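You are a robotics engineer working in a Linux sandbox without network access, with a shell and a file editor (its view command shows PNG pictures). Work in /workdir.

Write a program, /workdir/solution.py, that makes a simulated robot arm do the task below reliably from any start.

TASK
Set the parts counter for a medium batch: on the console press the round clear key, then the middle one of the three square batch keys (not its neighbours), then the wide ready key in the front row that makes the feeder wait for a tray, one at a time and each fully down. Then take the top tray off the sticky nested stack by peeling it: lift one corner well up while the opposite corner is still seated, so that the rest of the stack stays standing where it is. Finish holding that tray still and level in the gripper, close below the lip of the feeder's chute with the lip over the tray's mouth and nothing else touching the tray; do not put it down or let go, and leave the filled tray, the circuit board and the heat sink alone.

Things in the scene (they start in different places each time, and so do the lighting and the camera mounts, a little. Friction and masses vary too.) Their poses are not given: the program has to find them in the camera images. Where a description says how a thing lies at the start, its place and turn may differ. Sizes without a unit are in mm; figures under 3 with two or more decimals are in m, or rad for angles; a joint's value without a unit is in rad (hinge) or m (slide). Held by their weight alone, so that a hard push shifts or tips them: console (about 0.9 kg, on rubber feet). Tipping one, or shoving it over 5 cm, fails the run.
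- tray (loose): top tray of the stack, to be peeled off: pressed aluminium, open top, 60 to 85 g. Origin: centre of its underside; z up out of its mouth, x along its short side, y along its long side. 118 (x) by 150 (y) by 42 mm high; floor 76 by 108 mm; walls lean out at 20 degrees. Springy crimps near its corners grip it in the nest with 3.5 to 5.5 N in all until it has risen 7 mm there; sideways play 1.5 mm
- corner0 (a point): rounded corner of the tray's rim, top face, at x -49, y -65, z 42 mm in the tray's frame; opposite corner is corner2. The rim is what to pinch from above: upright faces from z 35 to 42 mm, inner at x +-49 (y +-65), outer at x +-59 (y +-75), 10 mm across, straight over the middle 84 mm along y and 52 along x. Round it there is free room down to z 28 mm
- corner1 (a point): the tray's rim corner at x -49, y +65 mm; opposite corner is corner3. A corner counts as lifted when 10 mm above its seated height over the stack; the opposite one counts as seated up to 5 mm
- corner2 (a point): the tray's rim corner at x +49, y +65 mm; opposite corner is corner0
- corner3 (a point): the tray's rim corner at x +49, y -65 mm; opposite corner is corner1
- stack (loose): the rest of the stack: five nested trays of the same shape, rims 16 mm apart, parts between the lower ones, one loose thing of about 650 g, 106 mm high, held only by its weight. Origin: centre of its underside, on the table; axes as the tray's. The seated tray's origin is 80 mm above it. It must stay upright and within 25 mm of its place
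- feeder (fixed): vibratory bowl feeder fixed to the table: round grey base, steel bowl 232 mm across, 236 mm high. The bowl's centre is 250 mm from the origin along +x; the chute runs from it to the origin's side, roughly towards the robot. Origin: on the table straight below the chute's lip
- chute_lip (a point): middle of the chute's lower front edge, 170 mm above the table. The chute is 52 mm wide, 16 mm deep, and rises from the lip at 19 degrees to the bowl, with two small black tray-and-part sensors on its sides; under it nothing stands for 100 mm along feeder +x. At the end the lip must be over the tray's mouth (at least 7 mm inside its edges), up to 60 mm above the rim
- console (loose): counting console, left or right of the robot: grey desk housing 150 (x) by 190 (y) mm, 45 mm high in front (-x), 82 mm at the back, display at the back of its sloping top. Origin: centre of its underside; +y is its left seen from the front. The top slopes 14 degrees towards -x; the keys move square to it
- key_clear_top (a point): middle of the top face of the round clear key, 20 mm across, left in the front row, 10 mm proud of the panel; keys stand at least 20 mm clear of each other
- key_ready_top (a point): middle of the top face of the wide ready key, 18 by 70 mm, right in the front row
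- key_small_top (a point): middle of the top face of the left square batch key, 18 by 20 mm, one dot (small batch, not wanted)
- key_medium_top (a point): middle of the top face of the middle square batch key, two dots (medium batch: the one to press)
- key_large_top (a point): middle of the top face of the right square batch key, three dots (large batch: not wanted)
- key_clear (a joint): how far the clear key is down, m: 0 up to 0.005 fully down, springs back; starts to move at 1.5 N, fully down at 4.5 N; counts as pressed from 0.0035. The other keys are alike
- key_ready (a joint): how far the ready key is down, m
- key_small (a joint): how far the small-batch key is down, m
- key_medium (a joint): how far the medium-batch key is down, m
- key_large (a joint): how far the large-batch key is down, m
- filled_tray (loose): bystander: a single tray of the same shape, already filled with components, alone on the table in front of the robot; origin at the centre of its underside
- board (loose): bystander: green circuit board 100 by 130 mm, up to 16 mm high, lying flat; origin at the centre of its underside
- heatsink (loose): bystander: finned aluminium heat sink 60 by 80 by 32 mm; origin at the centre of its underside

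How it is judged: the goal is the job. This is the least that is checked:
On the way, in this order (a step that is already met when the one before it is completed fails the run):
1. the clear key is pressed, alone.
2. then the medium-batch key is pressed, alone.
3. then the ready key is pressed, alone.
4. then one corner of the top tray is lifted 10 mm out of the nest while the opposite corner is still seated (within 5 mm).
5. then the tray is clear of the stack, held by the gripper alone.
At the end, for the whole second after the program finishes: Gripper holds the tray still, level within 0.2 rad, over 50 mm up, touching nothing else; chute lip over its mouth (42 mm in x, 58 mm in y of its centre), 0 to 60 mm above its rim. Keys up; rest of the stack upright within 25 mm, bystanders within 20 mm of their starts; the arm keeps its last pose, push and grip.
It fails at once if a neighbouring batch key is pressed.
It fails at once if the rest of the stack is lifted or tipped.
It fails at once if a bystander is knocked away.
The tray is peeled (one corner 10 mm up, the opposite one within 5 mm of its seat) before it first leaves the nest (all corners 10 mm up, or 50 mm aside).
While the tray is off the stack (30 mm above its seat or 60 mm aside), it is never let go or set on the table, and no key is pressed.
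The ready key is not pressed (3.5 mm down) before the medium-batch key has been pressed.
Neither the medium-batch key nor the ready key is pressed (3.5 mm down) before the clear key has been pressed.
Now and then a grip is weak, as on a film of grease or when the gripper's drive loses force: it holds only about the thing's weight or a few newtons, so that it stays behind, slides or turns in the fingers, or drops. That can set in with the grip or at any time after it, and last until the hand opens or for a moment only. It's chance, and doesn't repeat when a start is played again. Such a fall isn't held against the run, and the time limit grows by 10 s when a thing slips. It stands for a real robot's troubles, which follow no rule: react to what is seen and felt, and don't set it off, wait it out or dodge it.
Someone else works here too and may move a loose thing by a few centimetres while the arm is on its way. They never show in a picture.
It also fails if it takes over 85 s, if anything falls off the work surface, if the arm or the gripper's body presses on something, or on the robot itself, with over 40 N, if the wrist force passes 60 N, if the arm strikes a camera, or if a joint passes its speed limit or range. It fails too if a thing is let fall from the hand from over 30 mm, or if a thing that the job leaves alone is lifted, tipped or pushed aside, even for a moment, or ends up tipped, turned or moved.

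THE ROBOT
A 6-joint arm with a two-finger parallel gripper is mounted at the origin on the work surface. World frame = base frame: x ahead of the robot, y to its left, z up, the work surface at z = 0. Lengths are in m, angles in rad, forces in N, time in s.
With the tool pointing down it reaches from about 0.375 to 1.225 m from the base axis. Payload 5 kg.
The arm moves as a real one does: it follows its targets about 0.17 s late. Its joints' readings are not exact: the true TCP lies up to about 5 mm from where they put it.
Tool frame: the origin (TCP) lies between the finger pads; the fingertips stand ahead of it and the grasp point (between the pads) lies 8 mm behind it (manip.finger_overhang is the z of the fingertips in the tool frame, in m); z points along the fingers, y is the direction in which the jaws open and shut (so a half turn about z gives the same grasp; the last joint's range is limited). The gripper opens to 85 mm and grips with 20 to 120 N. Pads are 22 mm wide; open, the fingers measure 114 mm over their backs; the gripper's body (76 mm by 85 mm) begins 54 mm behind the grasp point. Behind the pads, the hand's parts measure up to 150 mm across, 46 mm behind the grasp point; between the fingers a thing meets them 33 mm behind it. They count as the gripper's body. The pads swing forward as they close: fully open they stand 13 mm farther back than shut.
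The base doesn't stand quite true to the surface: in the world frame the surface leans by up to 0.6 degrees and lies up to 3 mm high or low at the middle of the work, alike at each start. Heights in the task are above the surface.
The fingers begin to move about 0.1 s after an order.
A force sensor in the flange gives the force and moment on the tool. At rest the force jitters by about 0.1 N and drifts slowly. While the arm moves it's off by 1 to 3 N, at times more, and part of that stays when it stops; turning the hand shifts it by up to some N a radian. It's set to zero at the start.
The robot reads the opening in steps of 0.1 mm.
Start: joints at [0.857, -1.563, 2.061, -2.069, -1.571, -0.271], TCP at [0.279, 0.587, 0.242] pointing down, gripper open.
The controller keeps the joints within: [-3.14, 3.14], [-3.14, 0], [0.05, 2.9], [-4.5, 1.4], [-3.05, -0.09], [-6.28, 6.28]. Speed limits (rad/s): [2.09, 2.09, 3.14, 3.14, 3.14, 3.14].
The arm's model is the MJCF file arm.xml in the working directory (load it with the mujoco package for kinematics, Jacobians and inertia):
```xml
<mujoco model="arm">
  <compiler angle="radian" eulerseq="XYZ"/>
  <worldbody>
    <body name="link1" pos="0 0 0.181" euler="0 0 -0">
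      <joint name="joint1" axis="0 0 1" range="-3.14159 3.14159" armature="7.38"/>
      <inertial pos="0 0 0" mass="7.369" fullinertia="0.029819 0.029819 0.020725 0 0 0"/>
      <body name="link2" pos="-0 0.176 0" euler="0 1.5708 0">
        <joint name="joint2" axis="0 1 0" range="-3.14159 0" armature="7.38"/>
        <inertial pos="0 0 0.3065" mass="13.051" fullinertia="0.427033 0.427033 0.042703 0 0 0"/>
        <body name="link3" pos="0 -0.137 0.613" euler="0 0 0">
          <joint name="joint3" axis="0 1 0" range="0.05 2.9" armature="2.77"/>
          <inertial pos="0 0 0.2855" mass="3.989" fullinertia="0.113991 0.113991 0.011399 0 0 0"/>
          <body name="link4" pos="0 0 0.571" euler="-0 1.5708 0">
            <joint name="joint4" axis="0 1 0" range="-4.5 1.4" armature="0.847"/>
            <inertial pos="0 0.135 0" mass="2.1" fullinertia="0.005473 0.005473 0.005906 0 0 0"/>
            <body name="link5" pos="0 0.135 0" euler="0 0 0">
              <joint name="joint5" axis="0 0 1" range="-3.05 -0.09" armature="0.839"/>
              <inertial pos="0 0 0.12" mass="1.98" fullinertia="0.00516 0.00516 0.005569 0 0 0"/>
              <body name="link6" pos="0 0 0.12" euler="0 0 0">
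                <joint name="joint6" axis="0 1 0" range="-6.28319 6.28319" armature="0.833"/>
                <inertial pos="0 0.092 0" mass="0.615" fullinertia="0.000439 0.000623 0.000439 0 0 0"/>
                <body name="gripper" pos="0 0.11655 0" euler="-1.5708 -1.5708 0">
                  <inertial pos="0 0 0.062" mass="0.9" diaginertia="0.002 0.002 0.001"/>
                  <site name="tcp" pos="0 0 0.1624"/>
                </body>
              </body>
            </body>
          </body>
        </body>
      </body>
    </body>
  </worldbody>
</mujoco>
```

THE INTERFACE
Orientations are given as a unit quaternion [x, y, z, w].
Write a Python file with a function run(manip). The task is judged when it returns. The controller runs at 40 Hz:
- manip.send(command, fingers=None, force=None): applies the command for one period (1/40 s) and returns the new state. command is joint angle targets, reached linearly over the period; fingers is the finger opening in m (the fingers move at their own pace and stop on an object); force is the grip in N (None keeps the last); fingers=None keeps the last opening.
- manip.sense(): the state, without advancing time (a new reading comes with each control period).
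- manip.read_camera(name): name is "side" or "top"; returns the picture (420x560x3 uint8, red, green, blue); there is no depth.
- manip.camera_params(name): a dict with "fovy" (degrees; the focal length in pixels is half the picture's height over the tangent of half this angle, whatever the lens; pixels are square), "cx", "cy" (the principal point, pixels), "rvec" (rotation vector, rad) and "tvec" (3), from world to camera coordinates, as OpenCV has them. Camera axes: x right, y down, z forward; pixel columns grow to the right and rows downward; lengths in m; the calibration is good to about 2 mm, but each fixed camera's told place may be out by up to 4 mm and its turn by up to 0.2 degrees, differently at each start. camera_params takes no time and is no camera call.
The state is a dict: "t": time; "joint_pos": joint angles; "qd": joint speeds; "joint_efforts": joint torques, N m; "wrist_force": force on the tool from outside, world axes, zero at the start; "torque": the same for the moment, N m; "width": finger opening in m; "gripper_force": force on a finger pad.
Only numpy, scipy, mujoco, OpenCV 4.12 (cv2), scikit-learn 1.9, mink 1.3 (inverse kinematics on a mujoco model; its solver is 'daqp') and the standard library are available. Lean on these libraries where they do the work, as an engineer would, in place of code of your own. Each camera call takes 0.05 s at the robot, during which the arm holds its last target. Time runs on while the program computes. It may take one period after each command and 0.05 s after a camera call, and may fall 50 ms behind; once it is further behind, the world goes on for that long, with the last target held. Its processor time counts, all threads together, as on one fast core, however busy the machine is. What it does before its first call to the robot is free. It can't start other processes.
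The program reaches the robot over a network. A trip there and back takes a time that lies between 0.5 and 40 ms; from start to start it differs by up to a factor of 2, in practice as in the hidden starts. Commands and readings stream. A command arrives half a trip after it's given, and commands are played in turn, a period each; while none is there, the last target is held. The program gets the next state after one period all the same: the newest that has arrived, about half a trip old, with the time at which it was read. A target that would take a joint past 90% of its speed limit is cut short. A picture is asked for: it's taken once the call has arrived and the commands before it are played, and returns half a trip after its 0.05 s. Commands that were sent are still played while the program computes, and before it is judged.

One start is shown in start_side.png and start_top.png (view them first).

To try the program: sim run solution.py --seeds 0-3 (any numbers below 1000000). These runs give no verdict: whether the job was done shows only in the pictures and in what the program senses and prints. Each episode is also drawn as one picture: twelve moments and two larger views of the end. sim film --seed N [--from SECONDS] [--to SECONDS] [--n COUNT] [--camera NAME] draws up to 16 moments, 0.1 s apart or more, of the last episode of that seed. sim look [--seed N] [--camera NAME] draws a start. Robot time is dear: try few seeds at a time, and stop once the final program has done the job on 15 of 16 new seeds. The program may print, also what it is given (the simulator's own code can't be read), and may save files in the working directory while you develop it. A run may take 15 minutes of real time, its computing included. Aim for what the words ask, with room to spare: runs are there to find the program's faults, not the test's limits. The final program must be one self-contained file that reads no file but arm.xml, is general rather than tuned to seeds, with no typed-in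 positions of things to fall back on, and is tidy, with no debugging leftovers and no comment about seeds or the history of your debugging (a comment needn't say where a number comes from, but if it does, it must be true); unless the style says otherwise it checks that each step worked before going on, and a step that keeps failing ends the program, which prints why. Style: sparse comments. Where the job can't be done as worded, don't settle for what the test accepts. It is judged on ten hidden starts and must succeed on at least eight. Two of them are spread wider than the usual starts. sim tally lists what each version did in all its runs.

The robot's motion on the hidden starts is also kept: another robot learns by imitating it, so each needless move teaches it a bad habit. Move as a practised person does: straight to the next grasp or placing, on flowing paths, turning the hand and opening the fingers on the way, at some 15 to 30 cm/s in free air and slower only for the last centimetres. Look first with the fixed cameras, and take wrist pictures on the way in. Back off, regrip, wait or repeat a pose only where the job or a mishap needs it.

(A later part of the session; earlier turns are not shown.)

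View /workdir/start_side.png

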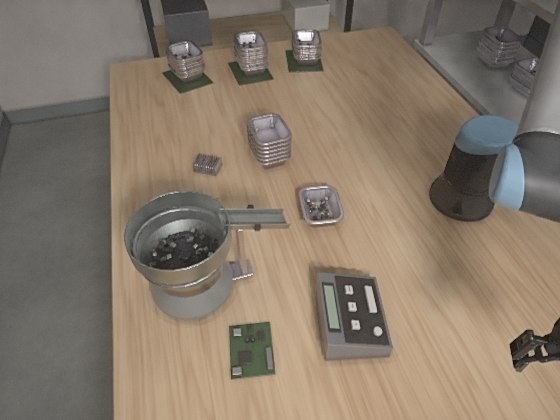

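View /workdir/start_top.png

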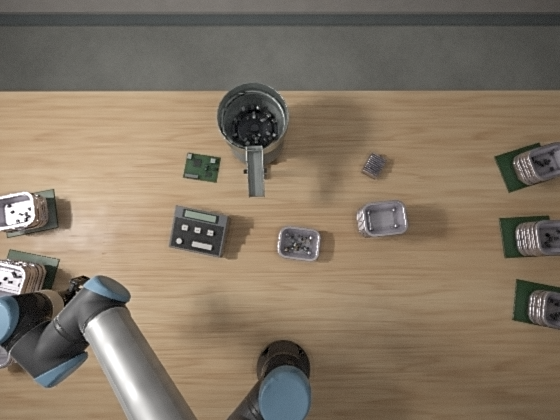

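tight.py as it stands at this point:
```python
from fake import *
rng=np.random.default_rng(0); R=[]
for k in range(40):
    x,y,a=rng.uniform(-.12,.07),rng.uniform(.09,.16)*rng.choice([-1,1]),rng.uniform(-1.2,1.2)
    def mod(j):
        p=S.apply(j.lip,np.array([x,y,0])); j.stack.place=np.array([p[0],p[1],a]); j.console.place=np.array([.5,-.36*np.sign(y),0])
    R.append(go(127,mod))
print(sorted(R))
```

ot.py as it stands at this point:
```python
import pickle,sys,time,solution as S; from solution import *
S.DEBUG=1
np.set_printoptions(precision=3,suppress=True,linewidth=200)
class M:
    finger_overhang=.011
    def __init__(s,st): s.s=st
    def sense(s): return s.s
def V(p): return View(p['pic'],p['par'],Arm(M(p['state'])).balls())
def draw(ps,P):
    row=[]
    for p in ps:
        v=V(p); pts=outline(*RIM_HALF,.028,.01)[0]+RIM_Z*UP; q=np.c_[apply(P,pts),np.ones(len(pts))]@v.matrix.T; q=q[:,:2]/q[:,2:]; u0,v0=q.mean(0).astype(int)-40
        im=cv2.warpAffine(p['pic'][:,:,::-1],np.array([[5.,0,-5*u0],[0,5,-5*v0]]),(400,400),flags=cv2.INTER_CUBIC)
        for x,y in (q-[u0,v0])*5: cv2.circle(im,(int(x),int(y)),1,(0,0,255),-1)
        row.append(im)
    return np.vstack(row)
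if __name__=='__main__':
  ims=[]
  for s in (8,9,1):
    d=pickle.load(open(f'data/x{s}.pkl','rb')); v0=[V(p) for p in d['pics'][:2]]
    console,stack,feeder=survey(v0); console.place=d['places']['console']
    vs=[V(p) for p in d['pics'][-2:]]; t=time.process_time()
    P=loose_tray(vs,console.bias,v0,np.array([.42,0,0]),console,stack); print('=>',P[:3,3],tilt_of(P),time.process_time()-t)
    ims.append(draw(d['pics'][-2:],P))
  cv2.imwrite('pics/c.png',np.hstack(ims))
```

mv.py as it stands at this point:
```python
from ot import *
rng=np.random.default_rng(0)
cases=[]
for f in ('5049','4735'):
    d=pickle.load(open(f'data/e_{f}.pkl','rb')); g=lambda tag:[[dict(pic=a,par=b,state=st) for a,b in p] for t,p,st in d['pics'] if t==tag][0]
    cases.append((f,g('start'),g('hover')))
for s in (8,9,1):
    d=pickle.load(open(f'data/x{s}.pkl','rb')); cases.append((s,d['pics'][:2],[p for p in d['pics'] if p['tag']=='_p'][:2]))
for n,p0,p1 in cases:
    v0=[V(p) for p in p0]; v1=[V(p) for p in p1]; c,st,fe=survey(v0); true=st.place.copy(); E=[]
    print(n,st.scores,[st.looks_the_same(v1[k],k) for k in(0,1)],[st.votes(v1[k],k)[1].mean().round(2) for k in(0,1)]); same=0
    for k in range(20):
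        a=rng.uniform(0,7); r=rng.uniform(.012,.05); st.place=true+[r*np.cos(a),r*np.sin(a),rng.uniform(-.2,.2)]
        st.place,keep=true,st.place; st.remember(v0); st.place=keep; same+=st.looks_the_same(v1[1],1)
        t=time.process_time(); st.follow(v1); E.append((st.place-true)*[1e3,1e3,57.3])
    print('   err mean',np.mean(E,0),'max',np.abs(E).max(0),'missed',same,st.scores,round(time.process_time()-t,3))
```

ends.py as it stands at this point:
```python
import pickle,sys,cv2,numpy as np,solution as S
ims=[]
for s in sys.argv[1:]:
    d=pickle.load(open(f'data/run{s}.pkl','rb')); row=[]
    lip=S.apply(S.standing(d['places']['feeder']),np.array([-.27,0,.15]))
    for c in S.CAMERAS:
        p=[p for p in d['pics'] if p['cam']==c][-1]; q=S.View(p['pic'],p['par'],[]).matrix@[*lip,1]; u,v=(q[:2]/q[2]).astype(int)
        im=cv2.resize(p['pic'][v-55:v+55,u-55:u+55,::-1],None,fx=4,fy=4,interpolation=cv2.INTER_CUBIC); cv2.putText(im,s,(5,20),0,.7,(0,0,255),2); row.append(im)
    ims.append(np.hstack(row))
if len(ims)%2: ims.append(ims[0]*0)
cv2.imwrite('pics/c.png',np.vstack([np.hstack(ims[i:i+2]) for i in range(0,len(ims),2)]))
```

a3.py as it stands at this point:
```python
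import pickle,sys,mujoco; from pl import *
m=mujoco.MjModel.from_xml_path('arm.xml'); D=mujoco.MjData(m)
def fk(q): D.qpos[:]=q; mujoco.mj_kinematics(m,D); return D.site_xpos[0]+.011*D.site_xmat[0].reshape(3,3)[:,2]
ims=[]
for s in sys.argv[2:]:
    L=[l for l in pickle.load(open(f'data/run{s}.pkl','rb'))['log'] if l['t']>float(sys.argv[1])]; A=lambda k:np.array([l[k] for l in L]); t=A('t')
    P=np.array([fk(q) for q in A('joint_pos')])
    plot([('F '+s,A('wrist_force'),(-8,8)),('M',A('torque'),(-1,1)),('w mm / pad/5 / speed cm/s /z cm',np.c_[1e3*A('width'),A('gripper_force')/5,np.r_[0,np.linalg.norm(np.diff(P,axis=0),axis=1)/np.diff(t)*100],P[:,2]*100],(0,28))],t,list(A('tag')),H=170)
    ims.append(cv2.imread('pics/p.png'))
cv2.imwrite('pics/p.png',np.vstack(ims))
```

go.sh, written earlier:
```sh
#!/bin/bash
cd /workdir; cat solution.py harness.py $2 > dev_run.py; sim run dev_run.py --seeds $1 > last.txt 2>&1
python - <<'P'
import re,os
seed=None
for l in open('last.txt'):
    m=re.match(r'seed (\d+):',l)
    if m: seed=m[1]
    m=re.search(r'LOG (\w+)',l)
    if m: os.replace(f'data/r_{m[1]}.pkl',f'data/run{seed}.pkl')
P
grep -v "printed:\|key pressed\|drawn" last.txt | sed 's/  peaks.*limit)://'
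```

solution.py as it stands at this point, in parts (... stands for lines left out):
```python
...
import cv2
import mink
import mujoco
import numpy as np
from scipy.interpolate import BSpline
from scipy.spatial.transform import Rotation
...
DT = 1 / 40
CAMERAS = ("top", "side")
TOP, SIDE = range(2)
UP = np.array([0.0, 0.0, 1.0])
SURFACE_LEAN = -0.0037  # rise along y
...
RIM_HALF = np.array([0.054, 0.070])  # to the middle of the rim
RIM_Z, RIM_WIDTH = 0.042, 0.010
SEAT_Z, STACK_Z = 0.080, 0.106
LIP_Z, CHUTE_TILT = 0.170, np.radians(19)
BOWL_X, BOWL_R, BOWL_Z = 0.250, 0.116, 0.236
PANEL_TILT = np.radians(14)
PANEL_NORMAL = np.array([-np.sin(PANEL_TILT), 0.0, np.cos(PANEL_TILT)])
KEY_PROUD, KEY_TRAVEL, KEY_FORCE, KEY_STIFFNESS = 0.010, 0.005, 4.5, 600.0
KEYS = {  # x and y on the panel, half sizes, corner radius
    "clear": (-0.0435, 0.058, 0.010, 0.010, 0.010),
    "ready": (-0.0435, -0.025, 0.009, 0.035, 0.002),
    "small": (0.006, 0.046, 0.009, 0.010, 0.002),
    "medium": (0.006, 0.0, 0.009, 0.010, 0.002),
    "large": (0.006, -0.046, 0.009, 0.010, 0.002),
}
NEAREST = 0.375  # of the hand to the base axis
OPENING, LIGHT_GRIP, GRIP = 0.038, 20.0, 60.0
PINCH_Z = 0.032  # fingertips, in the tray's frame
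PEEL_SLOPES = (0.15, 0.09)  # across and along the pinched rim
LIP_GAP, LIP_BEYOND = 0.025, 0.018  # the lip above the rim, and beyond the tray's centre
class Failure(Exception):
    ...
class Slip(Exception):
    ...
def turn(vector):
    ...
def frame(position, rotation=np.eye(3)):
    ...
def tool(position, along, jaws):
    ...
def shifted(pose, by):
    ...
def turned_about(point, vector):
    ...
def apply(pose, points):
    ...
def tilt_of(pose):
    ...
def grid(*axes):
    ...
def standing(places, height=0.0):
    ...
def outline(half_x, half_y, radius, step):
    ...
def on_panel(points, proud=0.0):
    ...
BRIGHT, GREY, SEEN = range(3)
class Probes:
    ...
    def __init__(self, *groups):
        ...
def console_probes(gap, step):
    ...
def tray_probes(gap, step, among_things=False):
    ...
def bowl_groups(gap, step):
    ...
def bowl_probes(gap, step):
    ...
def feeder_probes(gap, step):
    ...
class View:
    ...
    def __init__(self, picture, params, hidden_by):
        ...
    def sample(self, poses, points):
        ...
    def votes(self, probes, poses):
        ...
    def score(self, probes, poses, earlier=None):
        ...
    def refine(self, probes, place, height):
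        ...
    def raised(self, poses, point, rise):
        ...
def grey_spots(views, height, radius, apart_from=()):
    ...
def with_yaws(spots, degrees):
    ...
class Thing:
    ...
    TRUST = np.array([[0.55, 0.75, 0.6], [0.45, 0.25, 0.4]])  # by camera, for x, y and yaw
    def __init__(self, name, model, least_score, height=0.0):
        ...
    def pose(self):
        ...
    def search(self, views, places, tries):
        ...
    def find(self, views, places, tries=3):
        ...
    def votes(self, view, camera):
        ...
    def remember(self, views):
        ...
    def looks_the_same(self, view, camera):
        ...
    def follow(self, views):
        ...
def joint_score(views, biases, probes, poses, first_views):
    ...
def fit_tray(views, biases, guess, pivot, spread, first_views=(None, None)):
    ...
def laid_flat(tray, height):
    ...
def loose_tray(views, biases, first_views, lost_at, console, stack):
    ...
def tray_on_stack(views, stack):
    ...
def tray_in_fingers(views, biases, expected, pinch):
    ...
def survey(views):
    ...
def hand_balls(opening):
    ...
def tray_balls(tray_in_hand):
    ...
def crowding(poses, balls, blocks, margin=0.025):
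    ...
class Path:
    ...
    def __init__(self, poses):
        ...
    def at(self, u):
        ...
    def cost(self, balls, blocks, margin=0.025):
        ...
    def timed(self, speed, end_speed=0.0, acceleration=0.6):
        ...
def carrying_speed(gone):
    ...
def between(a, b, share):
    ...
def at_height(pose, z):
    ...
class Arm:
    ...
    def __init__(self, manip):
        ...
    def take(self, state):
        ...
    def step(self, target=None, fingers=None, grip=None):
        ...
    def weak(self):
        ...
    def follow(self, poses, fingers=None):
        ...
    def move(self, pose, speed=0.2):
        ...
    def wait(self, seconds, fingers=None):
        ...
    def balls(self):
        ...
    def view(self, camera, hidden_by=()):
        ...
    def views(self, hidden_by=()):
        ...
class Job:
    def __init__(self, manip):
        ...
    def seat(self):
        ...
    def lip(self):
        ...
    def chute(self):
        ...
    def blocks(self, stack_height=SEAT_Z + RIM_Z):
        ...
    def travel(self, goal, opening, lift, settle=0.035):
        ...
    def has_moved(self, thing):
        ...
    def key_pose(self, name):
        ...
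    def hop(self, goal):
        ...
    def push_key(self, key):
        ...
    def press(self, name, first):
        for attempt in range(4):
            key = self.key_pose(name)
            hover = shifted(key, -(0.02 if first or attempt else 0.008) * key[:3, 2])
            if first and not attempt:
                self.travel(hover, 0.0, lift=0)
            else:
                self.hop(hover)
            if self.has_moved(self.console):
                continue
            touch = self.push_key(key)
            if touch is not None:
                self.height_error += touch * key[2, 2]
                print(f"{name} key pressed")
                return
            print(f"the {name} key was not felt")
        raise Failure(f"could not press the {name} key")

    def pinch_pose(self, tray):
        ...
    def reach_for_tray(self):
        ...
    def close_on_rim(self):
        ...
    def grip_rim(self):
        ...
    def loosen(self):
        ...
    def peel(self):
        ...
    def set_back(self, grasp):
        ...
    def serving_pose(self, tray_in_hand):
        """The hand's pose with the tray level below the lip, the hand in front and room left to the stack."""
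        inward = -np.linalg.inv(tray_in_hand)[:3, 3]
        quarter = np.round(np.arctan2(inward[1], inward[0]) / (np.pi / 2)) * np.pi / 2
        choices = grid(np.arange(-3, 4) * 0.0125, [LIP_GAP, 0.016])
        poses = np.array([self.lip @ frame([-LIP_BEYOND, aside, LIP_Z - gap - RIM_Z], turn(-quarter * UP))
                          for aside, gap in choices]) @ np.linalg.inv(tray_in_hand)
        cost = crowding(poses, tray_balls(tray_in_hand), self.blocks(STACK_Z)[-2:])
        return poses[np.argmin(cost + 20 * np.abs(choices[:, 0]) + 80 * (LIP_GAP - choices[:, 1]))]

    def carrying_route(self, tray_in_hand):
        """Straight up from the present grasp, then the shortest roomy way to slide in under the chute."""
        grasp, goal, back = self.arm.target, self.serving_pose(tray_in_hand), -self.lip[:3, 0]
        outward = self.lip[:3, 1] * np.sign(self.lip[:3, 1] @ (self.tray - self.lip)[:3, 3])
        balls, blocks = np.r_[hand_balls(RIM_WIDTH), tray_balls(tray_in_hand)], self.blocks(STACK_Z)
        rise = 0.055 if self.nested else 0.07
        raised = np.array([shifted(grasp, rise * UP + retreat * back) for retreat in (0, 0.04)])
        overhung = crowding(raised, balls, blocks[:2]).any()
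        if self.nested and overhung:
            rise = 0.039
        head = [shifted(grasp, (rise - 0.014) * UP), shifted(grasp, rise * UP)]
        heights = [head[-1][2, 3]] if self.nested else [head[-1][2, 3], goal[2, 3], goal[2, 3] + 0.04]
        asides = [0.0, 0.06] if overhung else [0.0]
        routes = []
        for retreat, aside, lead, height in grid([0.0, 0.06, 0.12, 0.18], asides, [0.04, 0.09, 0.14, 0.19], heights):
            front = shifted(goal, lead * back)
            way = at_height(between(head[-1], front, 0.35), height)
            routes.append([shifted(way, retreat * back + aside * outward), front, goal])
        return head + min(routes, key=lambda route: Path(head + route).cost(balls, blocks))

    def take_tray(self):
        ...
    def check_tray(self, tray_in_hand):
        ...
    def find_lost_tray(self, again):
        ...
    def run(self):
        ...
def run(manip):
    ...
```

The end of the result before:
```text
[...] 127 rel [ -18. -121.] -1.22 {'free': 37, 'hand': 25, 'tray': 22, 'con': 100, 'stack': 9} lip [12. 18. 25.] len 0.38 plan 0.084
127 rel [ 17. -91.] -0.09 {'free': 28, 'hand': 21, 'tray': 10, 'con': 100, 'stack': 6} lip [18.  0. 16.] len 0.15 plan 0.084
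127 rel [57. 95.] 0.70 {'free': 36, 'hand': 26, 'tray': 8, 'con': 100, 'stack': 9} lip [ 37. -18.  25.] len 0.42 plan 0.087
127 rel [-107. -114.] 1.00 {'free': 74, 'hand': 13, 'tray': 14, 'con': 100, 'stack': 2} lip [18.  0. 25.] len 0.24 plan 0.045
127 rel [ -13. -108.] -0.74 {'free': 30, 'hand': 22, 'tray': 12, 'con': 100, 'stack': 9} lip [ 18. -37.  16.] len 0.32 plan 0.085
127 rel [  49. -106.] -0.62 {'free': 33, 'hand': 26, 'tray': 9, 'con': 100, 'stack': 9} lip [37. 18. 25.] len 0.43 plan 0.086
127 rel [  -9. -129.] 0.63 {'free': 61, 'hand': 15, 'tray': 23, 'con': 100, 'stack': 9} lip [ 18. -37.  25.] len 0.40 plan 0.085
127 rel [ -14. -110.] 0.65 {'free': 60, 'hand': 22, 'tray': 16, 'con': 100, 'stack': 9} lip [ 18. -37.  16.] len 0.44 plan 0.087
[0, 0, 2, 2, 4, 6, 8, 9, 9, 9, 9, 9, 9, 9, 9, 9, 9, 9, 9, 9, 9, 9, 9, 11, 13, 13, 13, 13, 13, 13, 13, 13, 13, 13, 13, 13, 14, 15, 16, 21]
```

```bash
cd /workdir; python - <<'E'
s=open('solution.py').read()
s=s.replace('''        choices = grid(np.arange(-3, 4) * 0.0125, [LIP_GAP, 0.016])
''','''        leeway = RIM_HALF[np.argmin(np.abs(inward[:2]))] - 0.033
        choices = grid(np.linspace(-leeway, leeway, 7), [LIP_GAP, 0.016])
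''')
s=s.replace('''        asides = [0.0, 0.06] if overhung else [0.0]
        routes = []
        for retreat, aside, lead, height in grid([0.0, 0.06, 0.12, 0.18], asides, [0.04, 0.09, 0.14, 0.19], heights):
            front = shifted(goal, lead * back)
            way = at_height(between(head[-1], front, 0.35), height)
''','''        asides = [0.0, 0.06] if overhung else [0.0]
        shares = [0.35, 0.7, 1.05] if np.linalg.norm(self.stack.place[:2] - goal[:2, 3]) < 0.18 else [0.35]
        routes = []
        for retreat, lead, aside, share, height in grid([0, 0.06, 0.12, 0.18], [0.04, 0.09, 0.14, 0.19],
                                                        asides, shares, heights):
            front = shifted(goal, lead * back)
            way = at_height(between(head[-1], front, share), height)
''')
open('solution.py','w').write(s)
E
export OPENBLAS_NUM_THREADS=1; python fake.py & python tight.py > t.txt; wait; grep "k': [0-8]}\|y': [0-7],\|^\[" t.txt
```

```text
0 rel [ -64. -262.] -0.37 {'free': 100, 'hand': 13, 'tray': 18, 'con': 100, 'stack': 19} lip [18.  0. 25.] len 0.34 plan 0.043
11 rel [ 57. 144.] 0.11 {'free': 31, 'hand': 13, 'tray': 12, 'con': 100, 'stack': 22} lip [18. -0. 25.] len 0.31 plan 0.045
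126 rel [ 42. 101.] -0.71 {'free': 34, 'hand': 15, 'tray': 10, 'con': 100, 'stack': 9} lip [18. 37. 25.] len 0.41 plan 0.307
[9, 12, 13, 13, 13, 13, 13, 13, 13, 13, 13, 13, 13, 13, 13, 13, 13, 13, 13, 13, 13, 13, 13, 13, 13, 13, 13, 13, 13, 13, 13, 13, 13, 13, 13, 13, 13, 13, 13, 13, 13, 13, 13, 13, 13]
127 rel [-109. -114.] -0.96 {'free': 78, 'hand': 13, 'tray': 18, 'con': 100, 'stack': 7} lip [ 18. -25.  25.] len 0.23 plan 0.101
127 rel [-98. 141.] 0.91 {'free': 92, 'hand': 13, 'tray': 19, 'con': 100, 'stack': 8} lip [18.  0. 25.] len 0.24 plan 0.132
127 rel [ 17. -91.] -0.09 {'free': 28, 'hand': 21, 'tray': 10, 'con': 100, 'stack': 6} lip [18.  0. 16.] len 0.15 plan 0.160
127 rel [-107. -114.] 1.00 {'free': 74, 'hand': 13, 'tray': 18, 'con': 100, 'stack': 6} lip [18.  0. 25.] len 0.30 plan 0.118
[6, 6, 7, 8, 8, 9, 9, 9, 9, 9, 9, 9, 9, 9, 9, 9, 9, 9, 9, 9, 9, 13, 13, 13, 13, 13, 13, 13, 13, 13, 13, 13, 13, 14, 15, 15, 18, 19, 20, 21]
```

```bash
cd /workdir; export OPENBLAS_NUM_THREADS=1; python ot.py; python mv.py | grep err; ./go.sh 126,129,1007; python ends.py 126 129 1007 20; python a3.py 9 126 129
```

View /workdir/pics/c.png

View /workdir/pics/p.png

```text
=> [ 0.324  0.068 -0.   ] 0.0 0.35107489700000005
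=> [ 0.442 -0.039  0.045] 0.574484664677712 1.850824718
=> [ 0.248 -0.01   0.   ] 0.0 0.45974373800000023
   err mean [-0.314  0.743 -1.047] max [0.7   1.065 2.175] missed 0 [0.472 0.198] 0.035
   err mean [-0.329  0.358  0.794] max [0.509 0.589 1.355] missed 0 [0.465 0.352] 0.034
   err mean [0.716 2.043 1.388] max [0.979 2.241 1.648] missed 0 [0.297 0.46 ] 0.035
   err mean [-0.914  0.534  0.955] max [1.076 0.723 1.407] missed 0 [0.433 0.458] 0.023
   err mean [-1.143 -1.128 -1.096] max [1.354 1.35  1.998] missed 0 [0.49  0.285] 0.029
seed 126: ran (21.01 s, 0.24 s of it while the program computed)
 {'wrist_N': 17.3, 'joint_speed': 0.46}; upsets: ['console was moved 18 mm at 3.4 s']
    4.1 the console has been moved
    14.4   centring 2.5 mm, width 9.3, pad 20, dz 3.1
    16.1 tray peeled
    19.7   in hand [-0.01  0.04  0.01] score 0.54
    19.7 done: the tray is held below the lip
    LOG b7ab console [ 0.48  -0.308  0.348] stack [ 0.537  0.213 -0.455] feeder [0.764 0.167 0.252]
seed 129: ran (17.95 s, 0.17 s of it while the program computed)
 {'wrist_N': 16.22, 'joint_speed': 0.39}
    11.7   centring -1.9 mm, width 10.0, pad 19, dz 0.9
    13.2 tray peeled
    16.6   in hand [-0.02  0.06  0.01] score 0.57
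    16.6 done: the tray is held below the lip
    LOG c7ce console [ 0.522  0.281 -0.115] stack [ 0.591 -0.156  0.983] feeder [0.806 0.025 0.174]
seed 1007: ran (20.28 s, 0.24 s of it while the program computed)
 {'wrist_N': 17.02, 'joint_speed': 0.37}; upsets: ['console was moved 19 mm at 2.9 s']
    3.9 the console has been moved
    14.2   centring 5.3 mm, width 9.7, pad 19, dz 2.4
    15.7 tray peeled
    18.9   in hand [-0.03 -0.02  0.01] score 0.48
    19.0 done: the tray is held below the lip
    LOG 1df5 console [ 0.513 -0.254 -0.237] stack [0.519 0.364 0.252] feeder [ 0.868 -0.017 -0.192]
3 run
```

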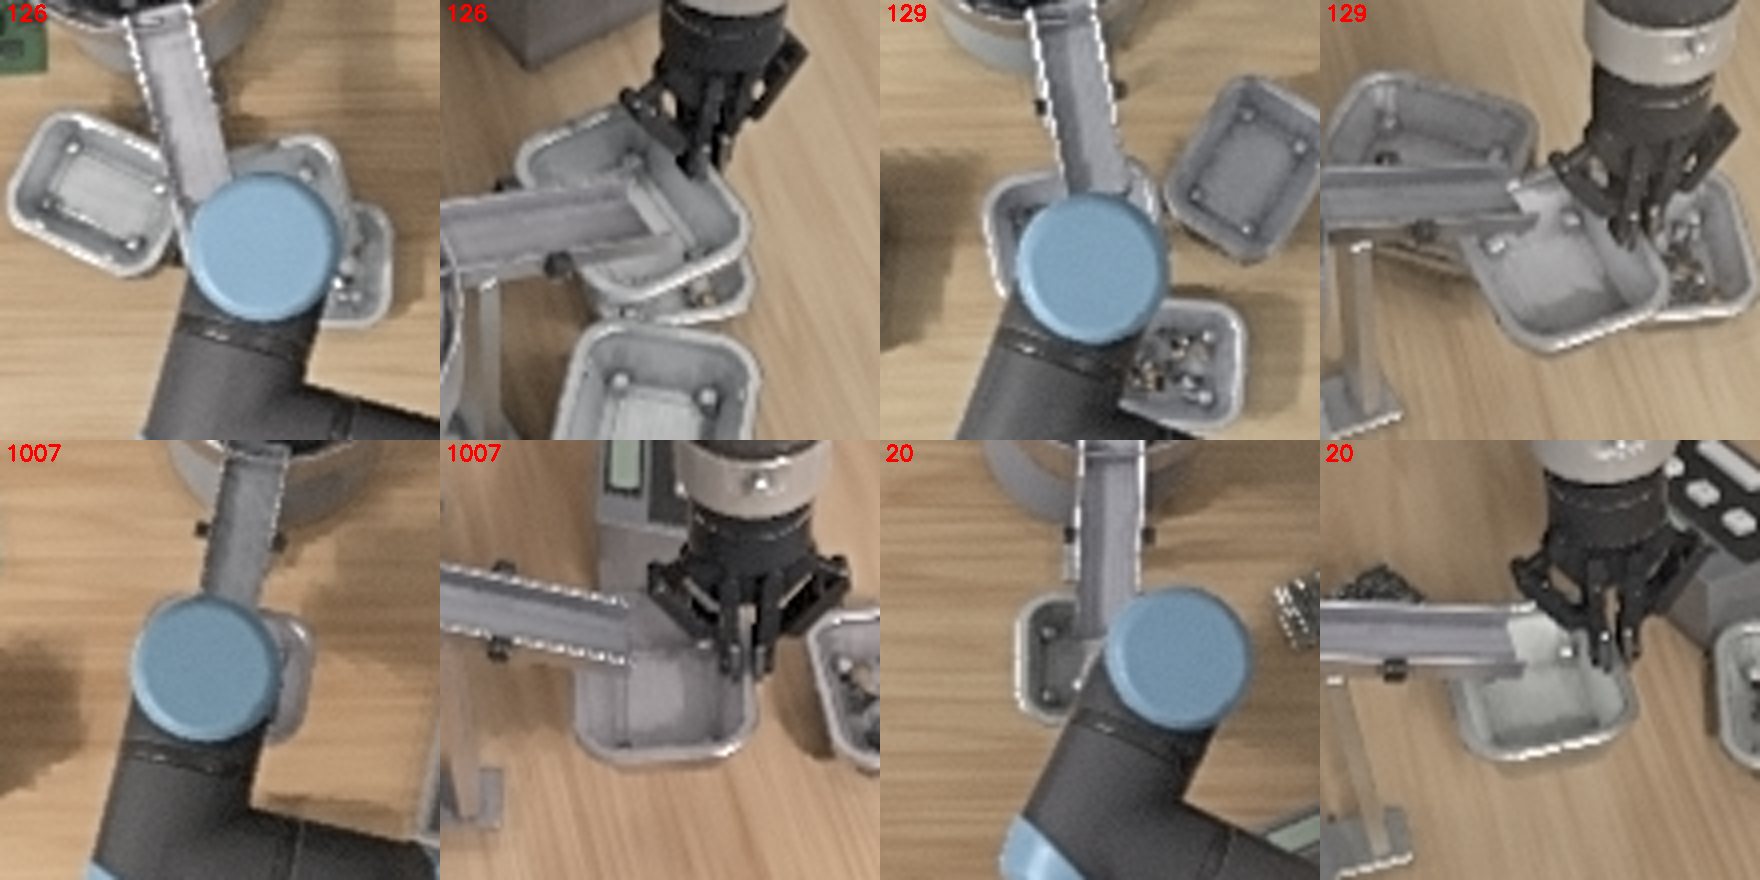

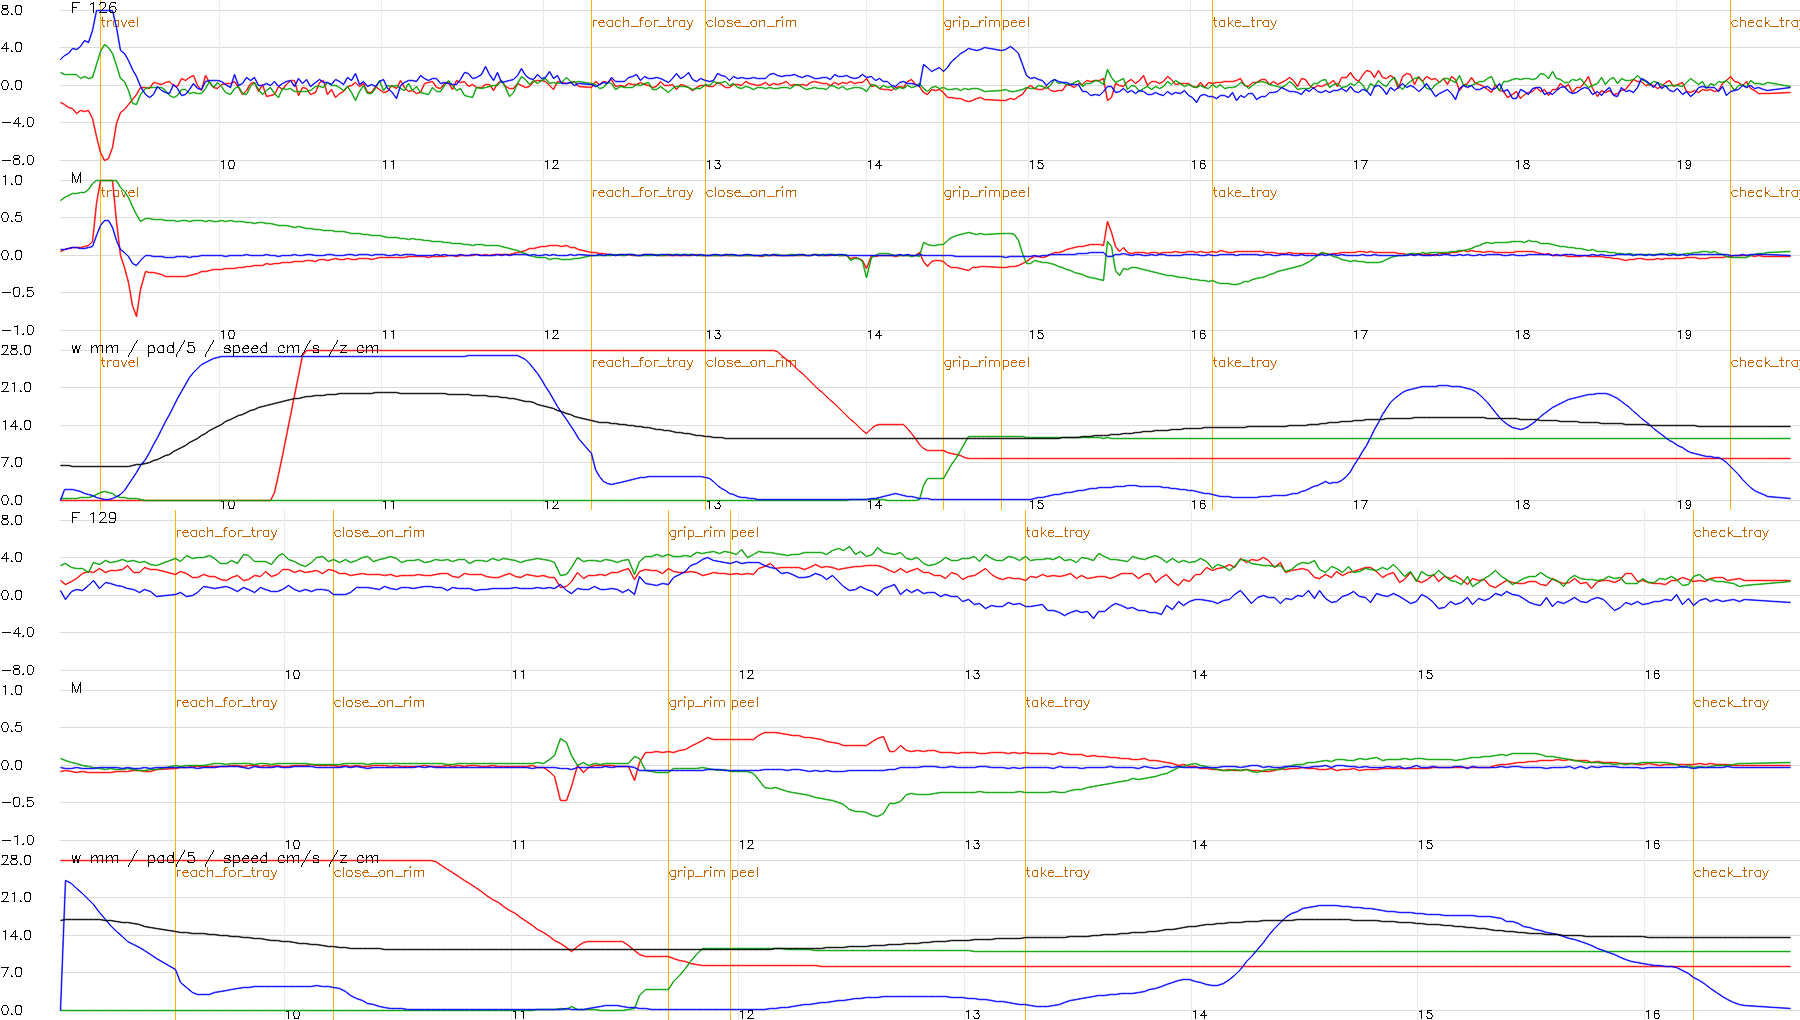

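```bash
cd /workdir; awk 'length>120' solution.py; grep -n -i "debug\|seed" solution.py; sim run solution.py --seeds 2000-2015 > f2.txt 2>&1; grep -v "printed:\|drawn" f2.txt | sed 's/  peaks.*limit)://; s/ key pressed//' | tr -s ' ' | tr '\n' '|' | sed 's/|seed/\nseed/g'; echo; grep -c drawn f2.txt; ls pics | grep _20
```

```text
seed 2000: ran (20.51 s, 0.2 s of it while the program computed)| {'wrist_N': 17.23, 'joint_speed': 0.39}; upsets: ['console was moved 18 mm at 3.1 s']| the console has been moved| clear| medium| ready| tray peeled| done: the tray is held below the lip
seed 2001: ran (17.4 s, 0.17 s of it while the program computed)| {'wrist_N': 17.4, 'joint_speed': 0.31}| clear| medium| ready| tray peeled| done: the tray is held below the lip
seed 2002: ran (20.13 s, 0.21 s of it while the program computed)| {'wrist_N': 16.46, 'joint_speed': 0.35}| clear| medium| ready| the grip is weak: gripping again| tray peeled| done: the tray is held below the lip
seed 2003: ran (20.5 s, 0.13 s of it while the program computed)| {'wrist_N': 15.68, 'joint_speed': 0.36}| clear| medium| ready| tray peeled| done: the tray is held below the lip
seed 2004: ran (19.07 s, 0.24 s of it while the program computed)| {'wrist_N': 16.38, 'joint_speed': 0.39}; upsets: ['console was moved 35 mm at 1.2 s']| the console has been moved| clear| medium| ready| tray peeled| done: the tray is held below the lip
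seed 2005: ran (21.32 s, 0.46 s of it while the program computed)| {'wrist_N': 16.88, 'joint_speed': 0.45}; upsets: ['console was moved 27 mm at 3.6 s']| the console has been moved| clear| medium| ready| tray peeled| done: the tray is held below the lip
seed 2006: ran (20.28 s, 0.19 s of it while the program computed)| {'wrist_N': 17.5, 'joint_speed': 0.4}; upsets: ['console was moved 24 mm at 3.1 s']| the console has been moved| clear| medium| ready| tray peeled| done: the tray is held below the lip
seed 2007: ran (19.87 s, 0.21 s of it while the program computed)| {'wrist_N': 16.03, 'joint_speed': 0.38}; upsets: ['console was moved 34 mm at 3.1 s']| the console has been moved| clear| medium| ready| tray peeled| done: the tray is held below the lip
seed 2008: ran (18.36 s, 0.18 s of it while the program computed)| {'wrist_N': 17.79, 'joint_speed': 0.34}| clear| medium| ready| tray peeled| done: the tray is held below the lip
seed 2009: ran (19.12 s, 0.15 s of it while the program computed)| {'wrist_N': 16.84, 'joint_speed': 0.41}; upsets: ['console was moved 31 mm at 1.4 s']| the console has been moved| clear| medium| ready| tray peeled| done: the tray is held below the lip
seed 2010: ran (20.48 s, 0.21 s of it while the program computed)| {'wrist_N': 16.11, 'joint_speed': 0.41}| clear| medium| ready| tray peeled| done: the tray is held below the lip
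seed 2011: ran (20.71 s, 0.17 s of it while the program computed)| {'wrist_N': 15.61, 'joint_speed': 0.42}; upsets: ['console was moved 30 mm at 3.4 s']| the console has been moved| clear| medium| ready| tray peeled| done: the tray is held below the lip
seed 2012: ran (20.43 s, 0.22 s of it while the program computed)| {'wrist_N': 16.23, 'joint_speed': 0.33}| clear| medium| ready| the stack has been moved| a finger came down on something| the stack has been moved| tray peeled| done: the tray is held below the lip
seed 2013: ran (17.62 s, 0.12 s of it while the program computed)| {'wrist_N': 15.82, 'joint_speed': 0.33}; upsets: ['console was moved 24 mm at 1.4 s']| the console has been moved| clear| medium| ready| tray peeled| done: the tray is held below the lip
seed 2014: ran (20.34 s, 0.22 s of it while the program computed)| {'wrist_N': 17.62, 'joint_speed': 0.4}; upsets: ['console was moved 28 mm at 3.0 s']| the console has been moved| clear| medium| ready| tray peeled| done: the tray is held below the lip
seed 2015: ran (21.03 s, 0.36 s of it while the program computed)| {'wrist_N': 16.07, 'joint_speed': 0.45}; upsets: ['console was moved 31 mm at 3.4 s']| the console has been moved| clear| medium| ready| tray peeled| done: the tray is held below the lip|16 run|
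16
film_107_2000.png
film_107_2001.png
film_107_2002.png
film_107_2003.png
film_107_2004.png
film_107_2005.png
film_107_2006.png
film_107_2007.png
film_107_2008.png
film_107_2009.png
film_107_2010.png
film_107_2011.png
film_107_2012.png
film_107_2013.png
film_107_2014.png
film_107_2015.png
film_20_1.png
film_20_11.png
film_20_2.png
film_20_3.png
film_20_4.png
film_20_6.png
film_33_20.png
film_47_20.png
```

```bash
cd /workdir; ./go.sh 2012; cat > d2.py <<'E'
from ot import *
d=pickle.load(open('data/run2012.pkl','rb')); v0=[V(p) for p in d['pics'][:2]]; c,st,fe=survey(v0); print(st.place,st.scores,st.bias)
ims=[draw(d['pics'][:2],st.pose)]
H=[p for p in d['pics'] if p['tag']=='has_moved'][3:]; print([(p['cam'],p['state']['t']) for p in H])
ps=[H[1],H[0]]; v=[V(p) for p in ps]; print([st.looks_the_same(v[k],k) for k in(0,1)],[st.votes(v[k],k)[1].mean() for k in (0,1)]); print([v[k].refine(st.fine,st.place+st.bias[k],st.height) for k in (0,1)])
ims.append(draw(ps,st.pose)); st.follow(v); print(st.place,st.scores); ims.append(draw(ps,st.pose))
ims.append(draw([dict(p,pic=(np.repeat(x.features[...,1:2]*(.5+.5*x.features[...,2:]),3,2)*255).astype(np.uint8)) for p,x in zip(ps,v)],st.pose))
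cv2.imwrite('pics/c.png',np.hstack(ims))
E
python d2.py
```

View /workdir/pics/c.png

```text
seed 2012: ran (20.22 s, 0.31 s of it while the program computed)
 {'wrist_N': 16.25, 'joint_speed': 0.33}
    9.0 the stack has been moved
    11.5   centring 10.6 mm, width 9.9, pad 18, dz 1.7
    12.0 the grip is weak: gripping again
    13.9   centring 0.8 mm, width 9.7, pad 19, dz 1.7
    15.6 tray peeled
    18.9   in hand [0.02 0.03 0.01] score 0.44
    18.9 done: the tray is held below the lip
    18.9   WEAK from 11.9 to 12.0, median 1.3 N
    LOG b2cc console [ 0.472  0.307 -0.052] stack [ 0.53  -0.159 -0.22 ] feeder [ 0.796 -0.091 -0.192]
1 run
[ 0.538 -0.16  -0.132] [0.334 0.158] [[ 0.  0.  0.]
 [-0.  0. -0.]]
[('side', 8.975), ('top', 9.0333), ('side', 9.4667)]
[np.True_, np.False_] [np.float64(0.41517857142857145), np.float64(0.8169642857142857)]
[(array([ 0.53 , -0.159, -0.22 ]), np.float32(0.32830617), np.float64(0.41517857142857145)), (array([ 0.537, -0.158, -0.164]), np.float32(0.14629361), np.float64(0.8169642857142857))]
[ 0.53  -0.159 -0.22 ] [0.328 0.146]
/workdir/solution.py:184: RuntimeWarning: invalid value encountered in divide
  grey = np.clip(1 - warmth / np.float32(np.percentile(warmth[::8, ::8], 75)), 0, 1)
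```

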